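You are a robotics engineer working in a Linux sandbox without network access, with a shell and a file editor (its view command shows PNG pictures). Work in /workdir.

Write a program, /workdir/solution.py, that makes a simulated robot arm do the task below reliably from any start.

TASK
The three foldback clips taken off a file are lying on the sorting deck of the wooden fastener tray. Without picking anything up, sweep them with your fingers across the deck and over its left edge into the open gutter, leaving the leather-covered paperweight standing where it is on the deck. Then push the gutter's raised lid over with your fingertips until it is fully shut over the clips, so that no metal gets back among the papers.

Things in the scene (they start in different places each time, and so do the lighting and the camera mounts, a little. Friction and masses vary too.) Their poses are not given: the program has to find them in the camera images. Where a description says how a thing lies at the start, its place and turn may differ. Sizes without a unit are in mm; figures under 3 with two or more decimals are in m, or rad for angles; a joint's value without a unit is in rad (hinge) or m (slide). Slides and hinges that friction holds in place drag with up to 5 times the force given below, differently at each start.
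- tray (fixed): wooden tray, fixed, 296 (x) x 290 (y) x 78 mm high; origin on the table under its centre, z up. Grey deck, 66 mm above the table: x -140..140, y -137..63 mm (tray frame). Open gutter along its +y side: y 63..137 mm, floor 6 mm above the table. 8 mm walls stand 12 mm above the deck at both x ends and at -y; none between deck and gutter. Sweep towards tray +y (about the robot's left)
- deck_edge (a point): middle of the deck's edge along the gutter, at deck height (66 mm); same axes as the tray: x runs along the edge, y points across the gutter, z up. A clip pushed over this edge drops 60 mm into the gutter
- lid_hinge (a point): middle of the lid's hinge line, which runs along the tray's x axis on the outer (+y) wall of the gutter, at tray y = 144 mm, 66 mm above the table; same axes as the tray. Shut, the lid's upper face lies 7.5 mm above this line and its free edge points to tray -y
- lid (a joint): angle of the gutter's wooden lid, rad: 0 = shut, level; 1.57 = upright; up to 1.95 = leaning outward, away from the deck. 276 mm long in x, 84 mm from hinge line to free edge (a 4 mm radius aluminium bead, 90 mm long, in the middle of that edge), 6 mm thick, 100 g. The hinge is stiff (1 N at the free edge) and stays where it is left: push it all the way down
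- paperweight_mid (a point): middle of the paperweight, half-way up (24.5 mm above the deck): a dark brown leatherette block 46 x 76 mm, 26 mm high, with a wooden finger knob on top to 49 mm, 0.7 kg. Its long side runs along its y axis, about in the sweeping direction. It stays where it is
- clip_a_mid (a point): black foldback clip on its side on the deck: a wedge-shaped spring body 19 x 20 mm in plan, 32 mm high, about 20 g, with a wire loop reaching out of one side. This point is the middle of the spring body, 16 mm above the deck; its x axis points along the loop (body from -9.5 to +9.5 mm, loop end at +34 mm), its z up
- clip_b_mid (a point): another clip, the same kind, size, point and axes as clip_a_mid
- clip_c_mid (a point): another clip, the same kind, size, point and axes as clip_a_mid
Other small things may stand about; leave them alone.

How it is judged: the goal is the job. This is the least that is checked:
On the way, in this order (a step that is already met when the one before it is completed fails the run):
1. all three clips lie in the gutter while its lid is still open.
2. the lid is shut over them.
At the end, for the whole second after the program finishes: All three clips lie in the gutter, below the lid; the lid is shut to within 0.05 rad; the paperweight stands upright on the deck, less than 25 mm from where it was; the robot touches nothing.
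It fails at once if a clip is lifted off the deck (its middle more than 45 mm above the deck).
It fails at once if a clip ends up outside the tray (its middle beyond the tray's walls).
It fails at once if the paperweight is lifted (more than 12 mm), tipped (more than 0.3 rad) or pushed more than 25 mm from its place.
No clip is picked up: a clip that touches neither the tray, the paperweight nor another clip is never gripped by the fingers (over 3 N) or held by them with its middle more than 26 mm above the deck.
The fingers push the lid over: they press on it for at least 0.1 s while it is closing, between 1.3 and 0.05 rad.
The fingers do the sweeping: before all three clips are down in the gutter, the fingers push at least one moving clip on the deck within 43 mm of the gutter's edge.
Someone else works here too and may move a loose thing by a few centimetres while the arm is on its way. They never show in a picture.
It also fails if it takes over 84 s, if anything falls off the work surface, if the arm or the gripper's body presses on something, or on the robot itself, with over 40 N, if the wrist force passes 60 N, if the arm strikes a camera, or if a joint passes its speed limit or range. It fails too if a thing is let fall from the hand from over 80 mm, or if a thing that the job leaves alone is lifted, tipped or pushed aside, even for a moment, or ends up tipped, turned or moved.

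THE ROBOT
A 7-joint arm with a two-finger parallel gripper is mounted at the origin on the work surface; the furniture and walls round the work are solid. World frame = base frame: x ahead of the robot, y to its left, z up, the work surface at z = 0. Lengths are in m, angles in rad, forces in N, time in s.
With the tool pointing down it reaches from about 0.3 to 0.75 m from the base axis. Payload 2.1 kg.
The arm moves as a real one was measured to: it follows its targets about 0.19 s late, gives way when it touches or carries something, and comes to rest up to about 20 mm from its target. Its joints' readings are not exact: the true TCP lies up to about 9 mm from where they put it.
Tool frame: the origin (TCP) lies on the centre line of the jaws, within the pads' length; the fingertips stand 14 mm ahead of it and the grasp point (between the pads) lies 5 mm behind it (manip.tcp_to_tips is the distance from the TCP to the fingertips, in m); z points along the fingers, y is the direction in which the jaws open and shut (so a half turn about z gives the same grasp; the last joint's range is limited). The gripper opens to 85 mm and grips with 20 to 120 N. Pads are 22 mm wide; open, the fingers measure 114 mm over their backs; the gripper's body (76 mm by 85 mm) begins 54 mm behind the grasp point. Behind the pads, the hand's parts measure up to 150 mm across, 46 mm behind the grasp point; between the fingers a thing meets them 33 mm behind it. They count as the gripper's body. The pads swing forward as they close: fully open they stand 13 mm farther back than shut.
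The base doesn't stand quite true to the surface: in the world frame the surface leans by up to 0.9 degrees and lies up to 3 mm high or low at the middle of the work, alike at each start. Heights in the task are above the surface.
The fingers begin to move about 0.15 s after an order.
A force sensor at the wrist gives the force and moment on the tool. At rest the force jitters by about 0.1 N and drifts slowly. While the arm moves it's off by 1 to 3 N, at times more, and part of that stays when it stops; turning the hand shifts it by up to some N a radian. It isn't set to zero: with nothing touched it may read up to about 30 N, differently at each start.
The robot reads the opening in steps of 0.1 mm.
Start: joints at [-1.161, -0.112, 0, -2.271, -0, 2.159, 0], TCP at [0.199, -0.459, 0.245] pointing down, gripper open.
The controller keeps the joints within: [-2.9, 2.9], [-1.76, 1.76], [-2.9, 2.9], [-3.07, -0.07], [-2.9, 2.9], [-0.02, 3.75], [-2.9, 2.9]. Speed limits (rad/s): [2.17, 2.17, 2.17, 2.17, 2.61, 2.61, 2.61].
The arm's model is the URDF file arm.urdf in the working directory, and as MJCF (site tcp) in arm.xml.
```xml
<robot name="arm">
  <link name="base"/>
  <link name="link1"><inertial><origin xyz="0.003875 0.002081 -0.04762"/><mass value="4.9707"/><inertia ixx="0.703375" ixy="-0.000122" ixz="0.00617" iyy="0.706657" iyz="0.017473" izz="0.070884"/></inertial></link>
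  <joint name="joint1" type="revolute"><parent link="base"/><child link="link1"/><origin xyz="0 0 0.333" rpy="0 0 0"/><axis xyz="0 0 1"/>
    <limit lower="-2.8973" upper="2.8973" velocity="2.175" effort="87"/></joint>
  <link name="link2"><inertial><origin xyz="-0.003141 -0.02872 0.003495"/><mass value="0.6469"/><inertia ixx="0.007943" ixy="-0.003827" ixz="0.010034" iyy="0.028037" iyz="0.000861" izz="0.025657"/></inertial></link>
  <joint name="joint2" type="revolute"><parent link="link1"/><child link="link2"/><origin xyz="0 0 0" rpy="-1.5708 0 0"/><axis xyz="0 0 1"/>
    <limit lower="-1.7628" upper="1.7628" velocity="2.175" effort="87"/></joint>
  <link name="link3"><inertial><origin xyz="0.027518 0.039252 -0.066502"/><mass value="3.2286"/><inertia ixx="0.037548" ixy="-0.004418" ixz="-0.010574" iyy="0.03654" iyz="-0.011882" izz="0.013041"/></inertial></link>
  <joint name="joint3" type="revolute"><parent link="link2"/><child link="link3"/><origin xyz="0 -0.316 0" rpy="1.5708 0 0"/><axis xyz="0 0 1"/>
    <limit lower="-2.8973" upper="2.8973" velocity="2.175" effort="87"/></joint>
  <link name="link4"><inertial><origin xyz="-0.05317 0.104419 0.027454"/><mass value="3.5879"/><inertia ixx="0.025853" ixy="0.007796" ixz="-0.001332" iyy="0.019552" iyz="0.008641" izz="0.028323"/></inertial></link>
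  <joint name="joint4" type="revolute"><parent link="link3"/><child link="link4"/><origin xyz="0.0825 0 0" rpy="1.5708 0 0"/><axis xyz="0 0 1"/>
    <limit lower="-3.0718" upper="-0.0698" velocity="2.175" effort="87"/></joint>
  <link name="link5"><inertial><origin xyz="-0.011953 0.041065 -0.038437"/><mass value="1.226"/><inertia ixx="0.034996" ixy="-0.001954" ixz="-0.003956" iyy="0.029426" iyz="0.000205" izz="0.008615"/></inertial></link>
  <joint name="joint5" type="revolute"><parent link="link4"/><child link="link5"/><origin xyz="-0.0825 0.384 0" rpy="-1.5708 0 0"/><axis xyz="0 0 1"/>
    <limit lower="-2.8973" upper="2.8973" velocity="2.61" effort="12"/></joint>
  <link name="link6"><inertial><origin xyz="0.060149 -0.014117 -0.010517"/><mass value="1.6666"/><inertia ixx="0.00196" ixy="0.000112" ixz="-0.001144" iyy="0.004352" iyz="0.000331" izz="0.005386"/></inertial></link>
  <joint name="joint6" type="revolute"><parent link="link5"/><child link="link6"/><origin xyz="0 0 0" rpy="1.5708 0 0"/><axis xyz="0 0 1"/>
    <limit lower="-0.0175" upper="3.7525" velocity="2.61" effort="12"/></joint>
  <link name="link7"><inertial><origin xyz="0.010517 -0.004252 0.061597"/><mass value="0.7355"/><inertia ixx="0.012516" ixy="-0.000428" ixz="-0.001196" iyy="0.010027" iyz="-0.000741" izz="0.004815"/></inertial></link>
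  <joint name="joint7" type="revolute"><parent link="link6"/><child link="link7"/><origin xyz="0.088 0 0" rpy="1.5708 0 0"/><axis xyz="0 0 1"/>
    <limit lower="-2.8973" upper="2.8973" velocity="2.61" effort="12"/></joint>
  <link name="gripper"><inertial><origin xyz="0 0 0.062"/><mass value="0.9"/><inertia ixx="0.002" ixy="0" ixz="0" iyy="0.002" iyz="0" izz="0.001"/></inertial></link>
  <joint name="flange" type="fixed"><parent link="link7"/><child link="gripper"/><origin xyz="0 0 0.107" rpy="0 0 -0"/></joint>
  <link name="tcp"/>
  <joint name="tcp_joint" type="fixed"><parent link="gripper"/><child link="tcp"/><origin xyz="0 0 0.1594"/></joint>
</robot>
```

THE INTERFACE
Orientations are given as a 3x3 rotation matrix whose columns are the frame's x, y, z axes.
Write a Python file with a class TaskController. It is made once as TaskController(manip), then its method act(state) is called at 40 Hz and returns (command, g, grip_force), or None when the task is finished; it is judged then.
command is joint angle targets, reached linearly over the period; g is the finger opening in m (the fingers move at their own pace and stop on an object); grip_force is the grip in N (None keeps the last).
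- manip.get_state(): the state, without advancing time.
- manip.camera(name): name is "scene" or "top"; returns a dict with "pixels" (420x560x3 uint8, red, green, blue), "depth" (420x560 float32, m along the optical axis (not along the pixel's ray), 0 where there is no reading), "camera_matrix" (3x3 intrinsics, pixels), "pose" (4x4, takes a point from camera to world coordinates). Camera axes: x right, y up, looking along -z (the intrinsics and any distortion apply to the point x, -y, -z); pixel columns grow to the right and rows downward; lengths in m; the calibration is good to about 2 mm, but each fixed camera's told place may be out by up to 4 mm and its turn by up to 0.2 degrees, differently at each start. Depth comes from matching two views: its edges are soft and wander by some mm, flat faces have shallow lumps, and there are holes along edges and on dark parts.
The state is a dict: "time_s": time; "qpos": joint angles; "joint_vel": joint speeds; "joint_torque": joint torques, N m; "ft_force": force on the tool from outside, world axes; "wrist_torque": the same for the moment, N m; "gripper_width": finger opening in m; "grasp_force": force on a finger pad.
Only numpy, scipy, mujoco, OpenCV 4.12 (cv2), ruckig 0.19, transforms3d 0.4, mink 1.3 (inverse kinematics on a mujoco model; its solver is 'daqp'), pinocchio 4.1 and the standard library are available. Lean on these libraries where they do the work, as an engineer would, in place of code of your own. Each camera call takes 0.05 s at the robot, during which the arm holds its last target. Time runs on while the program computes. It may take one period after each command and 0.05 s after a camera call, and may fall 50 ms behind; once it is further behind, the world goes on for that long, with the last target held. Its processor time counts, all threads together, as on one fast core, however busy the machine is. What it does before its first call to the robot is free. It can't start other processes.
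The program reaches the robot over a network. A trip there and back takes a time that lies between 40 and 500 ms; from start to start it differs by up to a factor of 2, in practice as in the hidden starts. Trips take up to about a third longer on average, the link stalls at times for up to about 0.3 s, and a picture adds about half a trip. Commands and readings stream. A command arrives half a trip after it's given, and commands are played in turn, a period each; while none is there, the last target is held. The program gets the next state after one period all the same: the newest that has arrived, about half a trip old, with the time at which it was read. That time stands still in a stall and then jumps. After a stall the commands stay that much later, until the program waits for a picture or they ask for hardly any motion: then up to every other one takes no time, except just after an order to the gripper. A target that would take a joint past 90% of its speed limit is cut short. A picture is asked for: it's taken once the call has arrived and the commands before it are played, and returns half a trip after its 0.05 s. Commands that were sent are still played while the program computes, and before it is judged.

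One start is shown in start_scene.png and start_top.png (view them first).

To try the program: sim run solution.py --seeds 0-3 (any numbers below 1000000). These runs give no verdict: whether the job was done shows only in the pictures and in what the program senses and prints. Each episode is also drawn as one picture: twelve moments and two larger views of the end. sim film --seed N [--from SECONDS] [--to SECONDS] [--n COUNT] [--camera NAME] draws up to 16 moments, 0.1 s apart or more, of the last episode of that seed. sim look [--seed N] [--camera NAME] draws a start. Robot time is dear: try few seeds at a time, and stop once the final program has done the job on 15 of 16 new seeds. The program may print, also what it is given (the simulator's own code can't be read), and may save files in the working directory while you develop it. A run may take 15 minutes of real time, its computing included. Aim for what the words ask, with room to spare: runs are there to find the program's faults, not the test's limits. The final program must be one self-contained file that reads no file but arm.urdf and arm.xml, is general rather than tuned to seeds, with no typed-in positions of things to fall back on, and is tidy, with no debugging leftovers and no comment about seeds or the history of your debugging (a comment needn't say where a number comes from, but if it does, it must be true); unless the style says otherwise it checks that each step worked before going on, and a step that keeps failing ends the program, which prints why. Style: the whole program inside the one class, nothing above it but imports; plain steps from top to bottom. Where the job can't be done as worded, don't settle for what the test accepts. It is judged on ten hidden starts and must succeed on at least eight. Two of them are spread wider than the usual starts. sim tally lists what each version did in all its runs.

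View /workdir/start_scene.png

View /workdir/start_top.png

```bash
cd /workdir; ls -la; cat arm.xml; sim --help; nproc
```

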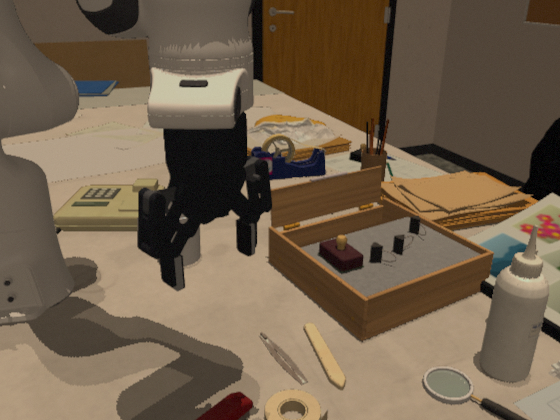

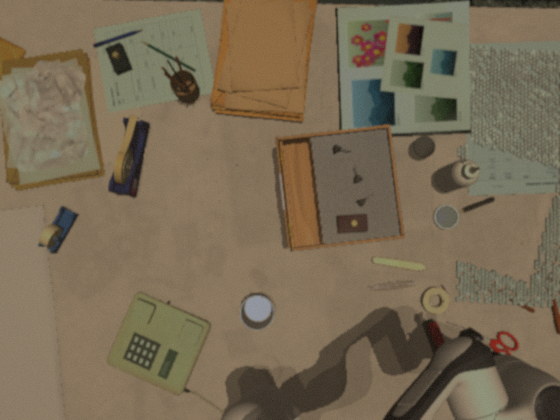

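```text
total 716
drwxr-xr-x  3 agent agent   4096 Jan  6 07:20 .
drwxr-xr-x 23 root  root    4096 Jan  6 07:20 ..
-rw-r--r--  1 agent agent   3563 Jan  1  1970 arm.urdf
-rw-r--r--  1 agent agent   2532 Jan  1  1970 arm.xml
drwxr-xr-x  2 agent agent   4096 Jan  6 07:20 pics
-rw-r--r--  1 agent agent 345900 Jan  1  1970 start_scene.png
-rw-r--r--  1 agent agent 364342 Jan  1  1970 start_top.png
<mujoco model="arm">
  <compiler angle="radian" eulerseq="XYZ"/>
  <worldbody>
    <body name="link1" pos="0 0 0.333" euler="0 0 0">
      <joint name="joint1" axis="0 0 1" range="-2.8973 2.8973" armature="0.161"/>
      <inertial pos="0.003875 0.002081 -0.04762" mass="4.9707" fullinertia="0.703375 0.706657 0.070884 -0.000122 0.00617 0.017473"/>
      <body name="link2" pos="0 0 0" euler="-1.5708 0 0">
        <joint name="joint2" axis="0 0 1" range="-1.7628 1.7628" armature="0.236"/>
        <inertial pos="-0.003141 -0.02872 0.003495" mass="0.6469" fullinertia="0.007943 0.028037 0.025657 -0.003827 0.010034 0.000861"/>
        <body name="link3" pos="0 -0.316 0" euler="1.5708 0 0">
          <joint name="joint3" axis="0 0 1" range="-2.8973 2.8973" armature="0.154"/>
          <inertial pos="0.027518 0.039252 -0.066502" mass="3.2286" fullinertia="0.037548 0.03654 0.013041 -0.004418 -0.010574 -0.011882"/>
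          <body name="link4" pos="0.0825 0 0" euler="1.5708 0 0">
            <joint name="joint4" axis="0 0 1" range="-3.0718 -0.0698" armature="0.104"/>
            <inertial pos="-0.05317 0.104419 0.027454" mass="3.5879" fullinertia="0.025853 0.019552 0.028323 0.007796 -0.001332 0.008641"/>
            <body name="link5" pos="-0.0825 0.384 0" euler="-1.5708 0 0">
              <joint name="joint5" axis="0 0 1" range="-2.8973 2.8973" armature="0.0567"/>
              <inertial pos="-0.011953 0.041065 -0.038437" mass="1.226" fullinertia="0.034996 0.029426 0.008615 -0.001954 -0.003956 0.000205"/>
              <body name="link6" pos="0 0 0" euler="1.5708 0 0">
                <joint name="joint6" axis="0 0 1" range="-0.0175 3.7525" armature="0.0485"/>
                <inertial pos="0.060149 -0.014117 -0.010517" mass="1.6666" fullinertia="0.00196 0.004352 0.005386 0.000112 -0.001144 0.000331"/>
                <body name="link7" pos="0.088 0 0" euler="1.5708 0 0">
                  <joint name="joint7" axis="0 0 1" range="-2.8973 2.8973" armature="0.033"/>
                  <inertial pos="0.010517 -0.004252 0.061597" mass="0.7355" fullinertia="0.012516 0.010027 0.004815 -0.000428 -0.001196 -0.000741"/>
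                  <body name="gripper" pos="0 0 0.107" euler="0 0 -0">
                    <inertial pos="0 0 0.062" mass="0.9" diaginertia="0.002 0.002 0.001"/>
                    <site name="tcp" pos="0 0 0.1594"/>
                  </body>
                </body>
              </body>
            </body>
          </body>
        </body>
      </body>
    </body>
  </worldbody>
</mujoco>usage: sim [-h] {run,look,film,tally} ...

positional arguments:
  {run,look,film,tally}

options:
  -h, --help            show this help message and exit
4
```

```bash
cd /workdir; sim run --help; sim look --help; sim film --help; mkdir -p dev data; cat > dev/grab.py <<'E'
import numpy as np, pickle, time, os
class TaskController:
    def __init__(s, manip):
        s.m=manip
        d={'tips':manip.tcp_to_tips}
        print([a for a in dir(manip) if not a.startswith('_')])
        d['state']=manip.get_state()
        t=[d['state']['time_s']]
        for n in ['top','scene']:
            d[n]=[]
            for k in range(3):
                d[n].append(manip.camera(n)); t.append(manip.get_state()['time_s'])
        print(t, d['state'], d['top'][0]['pose'], d['top'][0]['camera_matrix'], d['scene'][0]['pose'], d['scene'][0]['camera_matrix'],d['top'][0].keys())
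        pickle.dump(d,open('/workdir/data/g%d.pkl'%time.time_ns(),'wb'))
    def act(s,st): return None
E
sim run dev/grab.py --seeds 0-7; ls data pics
```

```text
usage: sim run [-h] [--seeds SEEDS] [--film] program

positional arguments:
  program

options:
  -h, --help     show this help message and exit
  --seeds SEEDS
  --film
usage: sim look [-h] [--seed SEED] [--camera CAMERA]

options:
  -h, --help       show this help message and exit
  --seed SEED
  --camera CAMERA
usage: sim film [-h] [--seed SEED] [--from START] [--to STOP] [--n N]
                [--camera CAMERA]

options:
  -h, --help       show this help message and exit
  --seed SEED
  --from START
  --to STOP
  --n N
  --camera CAMERA
seed 0: ran (2.23 s)
  peaks (forces smoothed over 0.04 s; joint_speed as a share of its limit): {'wrist_N': 0.08, 'joint_speed': 0.0}
  printed:
    ['MotionError', 'camera', 'get_state', 'tcp_to_tips']
    [0.0, 0.1167, 0.2583, 0.4417, 0.5917, 0.7167, 0.8917] {'time_s': 0.0, 'qpos': array([-1.16100243e+00, -1.07035650e-01,  4.60446861e-06, -2.27017572e+00,
           -6.23947525e-08,  2.15929243e+00,  4.62344925e-06]), 'joint_vel': array([-1.87767298e-03, -8.70155685e-04, -1.88835070e-03, -9.52511325e-05,
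            9.18045059e-04,  2.11629475e-03, -7.44136372e-05]), 'joint_torque': array([ -0.04608563, -27.25069771,  -0.13166343,  22.58276346,
             0.57149425,   2.51267108,  -0.05892475]), 'ft_force': array([  5.71229471,  11.18459374, -18.74730693]), 'wrist_torque': array([ 0.34383286, -0.00500633,  0.100631  ]), 'grasp_force': 0.0, 'gripper_width': 0.085386} [[ 0.00404865  0.99823967 -0.05917066  0.44844116]
     [-0.9998773   0.0049365   0.01486634  0.03946338]
     [ 0.01513227  0.05910321  0.99813718  1.39571808]
     [ 0.          0.          0.          1.        ]] [[519.3209118    0.         273.52919743]
     [  0.         519.3209118  211.24188742]
     [  0.           0.           1.        ]] [[ 0.89029134  0.19192018 -0.41297455  0.05824573]
     [-0.45513119  0.34433697 -0.8211502  -0.89151064]
     [-0.01539289  0.91902051  0.39390908  0.50718313]
     [ 0.          0.          0.          1.        ]] [[527.42078954   0.         288.76891697]
     [  0.         527.42078954 206.02255915]
     [  0.           0.           1.        ]] dict_keys(['pixels', 'depth', 'camera_matrix', 'pose'])
seed 1: ran (2.3 s)
  peaks (forces smoothed over 0.04 s; joint_speed as a share of its limit): {'wrist_N': 0.08, 'joint_speed': 0.0}
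  printed:
    ['MotionError', 'camera', 'get_state', 'tcp_to_tips']
    [0.0, 0.125, 0.2833, 0.4667, 0.625, 0.8083, 0.9583] {'time_s': 0.0, 'qpos': array([-1.16099952e+00, -1.07032988e-01,  5.53983794e-07, -2.27017861e+00,
            7.58070848e-07,  2.15930011e+00, -1.11736749e-06]), 'joint_vel': array([-0.00161089, -0.00019262,  0.00159234,  0.00148302,  0.00114705,
            0.00073149,  0.00044826]), 'joint_torque': array([ -0.04335886, -27.23040801,  -0.12190943,  22.60691608,
             0.58956806,   2.52046375,  -0.05924243]), 'ft_force': array([  1.7223632 , -10.51603577,  -4.83029218]), 'wrist_torque': array([ 0.02432838, -0.00558669,  0.01107625]), 'grasp_force': 0.0, 'gripper_width': 0.085386} [[-0.01949625  0.99921709 -0.03442539  0.45071249]
     [-0.99959635 -0.01876885  0.02132775  0.0279799 ]
     [ 0.02066493  0.0348273   0.99917967  1.39299439]
     [ 0.          0.          0.          1.        ]] [[519.3209118    0.         273.52919743]
     [  0.         519.3209118  211.24188742]
     [  0.           0.           1.        ]] [[ 0.88854261  0.17315696 -0.42486316  0.07351692]
     [-0.45866647  0.3571012  -0.81369761 -0.87364895]
     [ 0.01082174  0.91787548  0.39672092  0.51164426]
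     [ 0.          0.          0.          1.        ]] [[527.42078954   0.         288.76891697]
     [  0.         527.42078954 206.02255915]
     [  0.           0.           1.        ]] dict_keys(['pixels', 'depth', 'camera_matrix', 'pose'])
seed 2: ran (2.47 s)
  peaks (forces smoothed over 0.04 s; joint_speed as a share of its limit): {'wrist_N': 0.08, 'joint_speed': 0.0}
  printed:
    ['MotionError', 'camera', 'get_state', 'tcp_to_tips']
    [0.0, 0.2333, 0.425, 0.6, 0.775, 0.9417, 1.125] {'time_s': 0.0, 'qpos': array([-1.16099561e+00, -1.07032889e-01,  2.42199524e-06, -2.27017599e+00,
           -2.40187860e-06,  2.15930244e+00,  8.18260872e-07]), 'joint_vel': array([ 0.00108398,  0.00053528,  0.00071589, -0.00142528,  0.00092184,
           -0.0001994 , -0.00011568]), 'joint_torque': array([ -0.04645166, -27.24903165,  -0.15223399,  22.58254215,
             0.57705283,   2.51404811,  -0.08087127]), 'ft_force': array([ -0.4252557 ,  -4.12776566, -16.04942754]), 'wrist_torque': array([ 0.10639464, -0.23792616,  0.05759631]), 'grasp_force': 0.0, 'gripper_width': 0.085386} [[-0.02914376  0.99800926 -0.05592996  0.43502703]
     [-0.99953048 -0.02856736  0.01107801  0.02177105]
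     [ 0.00945818  0.05622656  0.99837324  1.41959559]
     [ 0.          0.          0.          1.        ]] [[519.3209118    0.         273.52919743]
     [  0.         519.3209118  211.24188742]
     [  0.           0.           1.        ]] [[ 0.89230227  0.16713066 -0.41936142  0.0541406 ]
     [-0.45105927  0.36813392 -0.81303318 -0.89327938]
     [ 0.01849839  0.91462821  0.40387257  0.5177519 ]
     [ 0.          0.          0.          1.        ]] [[527.42078954   0.         288.76891697]
     [  0.         527.42078954 206.02255915]
     [  0.           0.           1.        ]] dict_keys(['pixels', 'depth', 'camera_matrix', 'pose'])
seed 3: ran (2.4 s)
  peaks (forces smoothed over 0.04 s; joint_speed as a share of its limit): {'wrist_N': 0.08, 'joint_speed': 0.0}
  printed:
    ['MotionError', 'camera', 'get_state', 'tcp_to_tips']
    [0.0, 0.1333, 0.325, 0.4917, 0.6667, 0.8667, 1.0583] {'time_s': 0.0, 'qpos': array([-1.16099843e+00, -1.07033411e-01, -4.78931510e-07, -2.27017632e+00,
            4.66712460e-06,  2.15929858e+00,  1.73411008e-06]), 'joint_vel': array([ 1.31674192e-04,  8.95345598e-04, -7.37459621e-04, -1.00050917e-03,
            3.79619841e-05, -1.76337503e-03, -3.53596899e-04]), 'joint_torque': array([-2.58523238e-02, -2.72403672e+01, -1.41640960e-01,  2.25640125e+01,
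            5.76525332e-01,  2.52582476e+00, -5.50078846e-02]), 'ft_force': array([ 5.23463068, -0.10754507,  0.31990028]), 'wrist_torque': array([-0.00529413, -0.07016644,  0.03792015]), 'grasp_force': 0.0, 'gripper_width': 0.085386} [[-0.01262042  0.99902115 -0.04239656  0.45054531]
     [-0.99987671 -0.01221234  0.00987056  0.02115836]
     [ 0.00934314  0.04251591  0.9990521   1.41506112]
     [ 0.          0.          0.          1.        ]] [[519.3209118    0.         273.52919743]
     [  0.         519.3209118  211.24188742]
     [  0.           0.           1.        ]] [[ 0.90188753  0.13975517 -0.40873877  0.06301155]
     [-0.43039518  0.3714697  -0.82266047 -0.8819999 ]
     [ 0.03686301  0.91786641  0.39517384  0.5217874 ]
     [ 0.          0.          0.          1.        ]] [[527.42078954   0.         288.76891697]
     [  0.         527.42078954 206.02255915]
     [  0.           0.           1.        ]] dict_keys(['pixels', 'depth', 'camera_matrix', 'pose'])
seed 4: ran (2.32 s)
  peaks (forces smoothed over 0.04 s; joint_speed as a share of its limit): {'wrist_N': 0.08, 'joint_speed': 0.0}
  printed:
    ['MotionError', 'camera', 'get_state', 'tcp_to_tips']
    [0.0, 0.1333, 0.3, 0.45, 0.6417, 0.8083, 0.9667] {'time_s': 0.0, 'qpos': array([-1.16099884e+00, -1.07032866e-01,  1.60183393e-06, -2.27017399e+00,
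            1.36393353e-06,  2.15929838e+00, -4.56866588e-06]), 'joint_vel': array([-0.00058077, -0.00092474, -0.00121499,  0.00033502,  0.00073767,
           -0.00101878, -0.00035833]), 'joint_torque': array([ -0.03917035, -27.2654522 ,  -0.14905548,  22.58626304,
             0.5672953 ,   2.54075909,  -0.08578645]), 'ft_force': array([-12.92972239,  -1.0027308 ,  -3.95627568]), 'wrist_torque': array([-0.05170272,  0.3526456 ,  0.10248954]), 'grasp_force': 0.0, 'gripper_width': 0.085386} [[-0.0317427   0.99761601 -0.06127557  0.45251168]
     [-0.99929082 -0.03043411  0.02217258  0.0264431 ]
     [ 0.02025485  0.06193593  0.99787458  1.39050049]
     [ 0.          0.          0.          1.        ]] [[519.3209118    0.         273.52919743]
     [  0.         519.3209118  211.24188742]
     [  0.           0.           1.        ]] [[ 0.89030136  0.17878058 -0.41880901  0.069639  ]
     [-0.45504544  0.38409932 -0.80336876 -0.87045308]
     [ 0.01723752  0.90581743  0.42331744  0.53143925]
     [ 0.          0.          0.          1.        ]] [[527.42078954   0.         288.76891697]
     [  0.         527.42078954 206.02255915]
     [  0.           0.           1.        ]] dict_keys(['pixels', 'depth', 'camera_matrix', 'pose'])
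seed 5: ran (2.4 s)
  peaks (forces smoothed over 0.04 s; joint_speed as a share of its limit): {'wrist_N': 0.08, 'joint_speed': 0.0}
  printed:
    ['MotionError', 'camera', 'get_state', 'tcp_to_tips']
    [0.0, 0.1, 0.475, 0.6167, 0.775, 0.925, 1.0667] {'time_s': 0.0, 'qpos': array([-1.16099821e+00, -1.07035945e-01,  8.46619546e-07, -2.27018075e+00,
            1.91567612e-06,  2.15929473e+00, -5.44835275e-06]), 'joint_vel': array([-0.00094812, -0.00173177,  0.00017735, -0.00012369,  0.00084213,
           -0.00295429, -0.00141608]), 'joint_torque': array([ -0.03070756, -27.27038023,  -0.13045964,  22.55467329,
             0.56363397,   2.5090092 ,  -0.05064483]), 'ft_force': array([  2.64491221, -13.18643194,  -2.54743166]), 'wrist_torque': array([-0.88634966, -0.10019251, -0.39271055]), 'grasp_force': 0.0, 'gripper_width': 0.085386} [[-0.01860859  0.99757971 -0.06699587  0.42607769]
     [-0.99969898 -0.01749277  0.01720351  0.02738566]
     [ 0.01598993  0.06729584  0.99760493  1.41970918]
     [ 0.          0.          0.          1.        ]] [[519.3209118    0.         273.52919743]
     [  0.         519.3209118  211.24188742]
     [  0.           0.           1.        ]] [[ 8.81664026e-01  1.78165252e-01 -4.36950442e-01  6.41791812e-02]
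     [-4.71877680e-01  3.32861528e-01 -8.16415739e-01 -8.65088888e-01]
     [-1.29243700e-05  9.25991548e-01  3.77544240e-01  5.08971303e-01]
     [ 0.00000000e+00  0.00000000e+00  0.00000000e+00  1.00000000e+00]] [[527.42078954   0.         288.76891697]
     [  0.         527.42078954 206.02255915]
     [  0.           0.           1.        ]] dict_keys(['pixels', 'depth', 'camera_matrix', 'pose'])
seed 6: ran (2.19 s)
  peaks (forces smoothed over 0.04 s; joint_speed as a share of its limit): {'wrist_N': 0.08, 'joint_speed': 0.0}
  printed:
    ['MotionError', 'camera', 'get_state', 'tcp_to_tips']
    [0.0, 0.1083, 0.2667, 0.425, 0.5583, 0.725, 0.8583] {'time_s': 0.0, 'qpos': array([-1.16100269e+00, -1.07036423e-01,  7.41713259e-07, -2.27017756e+00,
           -3.36711007e-06,  2.15930194e+00, -4.23090333e-07]), 'joint_vel': array([ 6.69784682e-05, -1.06756110e-03, -9.59612552e-04,  4.69961423e-04,
            4.09282997e-04, -1.13023860e-03, -1.85555458e-04]), 'joint_torque': array([-2.19636960e-02, -2.72314594e+01, -1.30797529e-01,  2.25864032e+01,
            5.54668468e-01,  2.52444834e+00, -7.34083063e-02]), 'ft_force': array([-5.92321957, 14.818659  ,  1.66658101]), 'wrist_torque': array([ 0.46128733,  0.23391187, -0.44004288]), 'grasp_force': 0.0, 'gripper_width': 0.085386} [[ 0.02309958  0.99829178 -0.05366496  0.43474496]
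     [-0.99969084  0.02355926  0.00794889  0.00815777]
     [ 0.00919962  0.05346475  0.99852736  1.41950262]
     [ 0.          0.          0.          1.        ]] [[519.3209118    0.         273.52919743]
     [  0.         519.3209118  211.24188742]
     [  0.           0.           1.        ]] [[ 0.8881301   0.19009052 -0.41843819  0.07530556]
     [-0.45956034  0.35660349 -0.81341148 -0.86497787]
     [-0.00540529  0.91471282  0.40406836  0.53259241]
     [ 0.          0.          0.          1.        ]] [[527.42078954   0.         288.76891697]
     [  0.         527.42078954 206.02255915]
     [  0.           0.           1.        ]] dict_keys(['pixels', 'depth', 'camera_matrix', 'pose'])
seed 7: ran (2.14 s)
  peaks (forces smoothed over 0.04 s; joint_speed as a share of its limit): {'wrist_N': 0.08, 'joint_speed': 0.0}
  printed:
    ['MotionError', 'camera', 'get_state', 'tcp_to_tips']
    [0.0, 0.1083, 0.25, 0.3833, 0.525, 0.675, 0.8167] {'time_s': 0.0, 'qpos': array([-1.16100162e+00, -1.07032767e-01,  1.22867413e-07, -2.27018186e+00,
            1.38734710e-06,  2.15929567e+00, -5.75758394e-07]), 'joint_vel': array([ 2.92945252e-05,  4.55558941e-05,  1.11972498e-03, -1.14081658e-03,
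            7.10246488e-04,  6.04122614e-05, -1.04151571e-03]), 'joint_torque': array([-4.45317069e-03, -2.72631006e+01, -1.64542434e-01,  2.26051792e+01,
            5.65803482e-01,  2.49085758e+00, -5.74334999e-02]), 'ft_force': array([  3.10149171, -10.41959418,   1.17822749]), 'wrist_torque': array([-0.24805757, -0.08346807, -0.10509746]), 'grasp_force': 0.0, 'gripper_width': 0.085386} [[-0.01694306  0.99910401 -0.03878291  0.45256485]
     [-0.99904774 -0.01535685  0.0408385   0.03791045]
     [ 0.04020633  0.03943791  0.99841279  1.38907744]
     [ 0.          0.          0.          1.        ]] [[519.3209118    0.         273.52919743]
     [  0.         519.3209118  211.24188742]
     [  0.           0.           1.        ]] [[ 8.76565447e-01  1.79482875e-01 -4.46563450e-01  4.48649123e-02]
     [-4.81282679e-01  3.26931880e-01 -8.13315762e-01 -8.86518805e-01]
     [ 1.95765496e-05  9.27847748e-01  3.72959188e-01  5.05224723e-01]
     [ 0.00000000e+00  0.00000000e+00  0.00000000e+00  1.00000000e+00]] [[527.42078954   0.         288.76891697]
     [  0.         527.42078954 206.02255915]
     [  0.           0.           1.        ]] dict_keys(['pixels', 'depth', 'camera_matrix', 'pose'])
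8 run
data:
g1799220081249688638.pkl
g1799220081565479694.pkl
g1799220081584441571.pkl
g1799220081679408118.pkl
g1799220097021287436.pkl
g1799220097191204843.pkl
g1799220097405330345.pkl
g1799220098165187717.pkl

pics:
```

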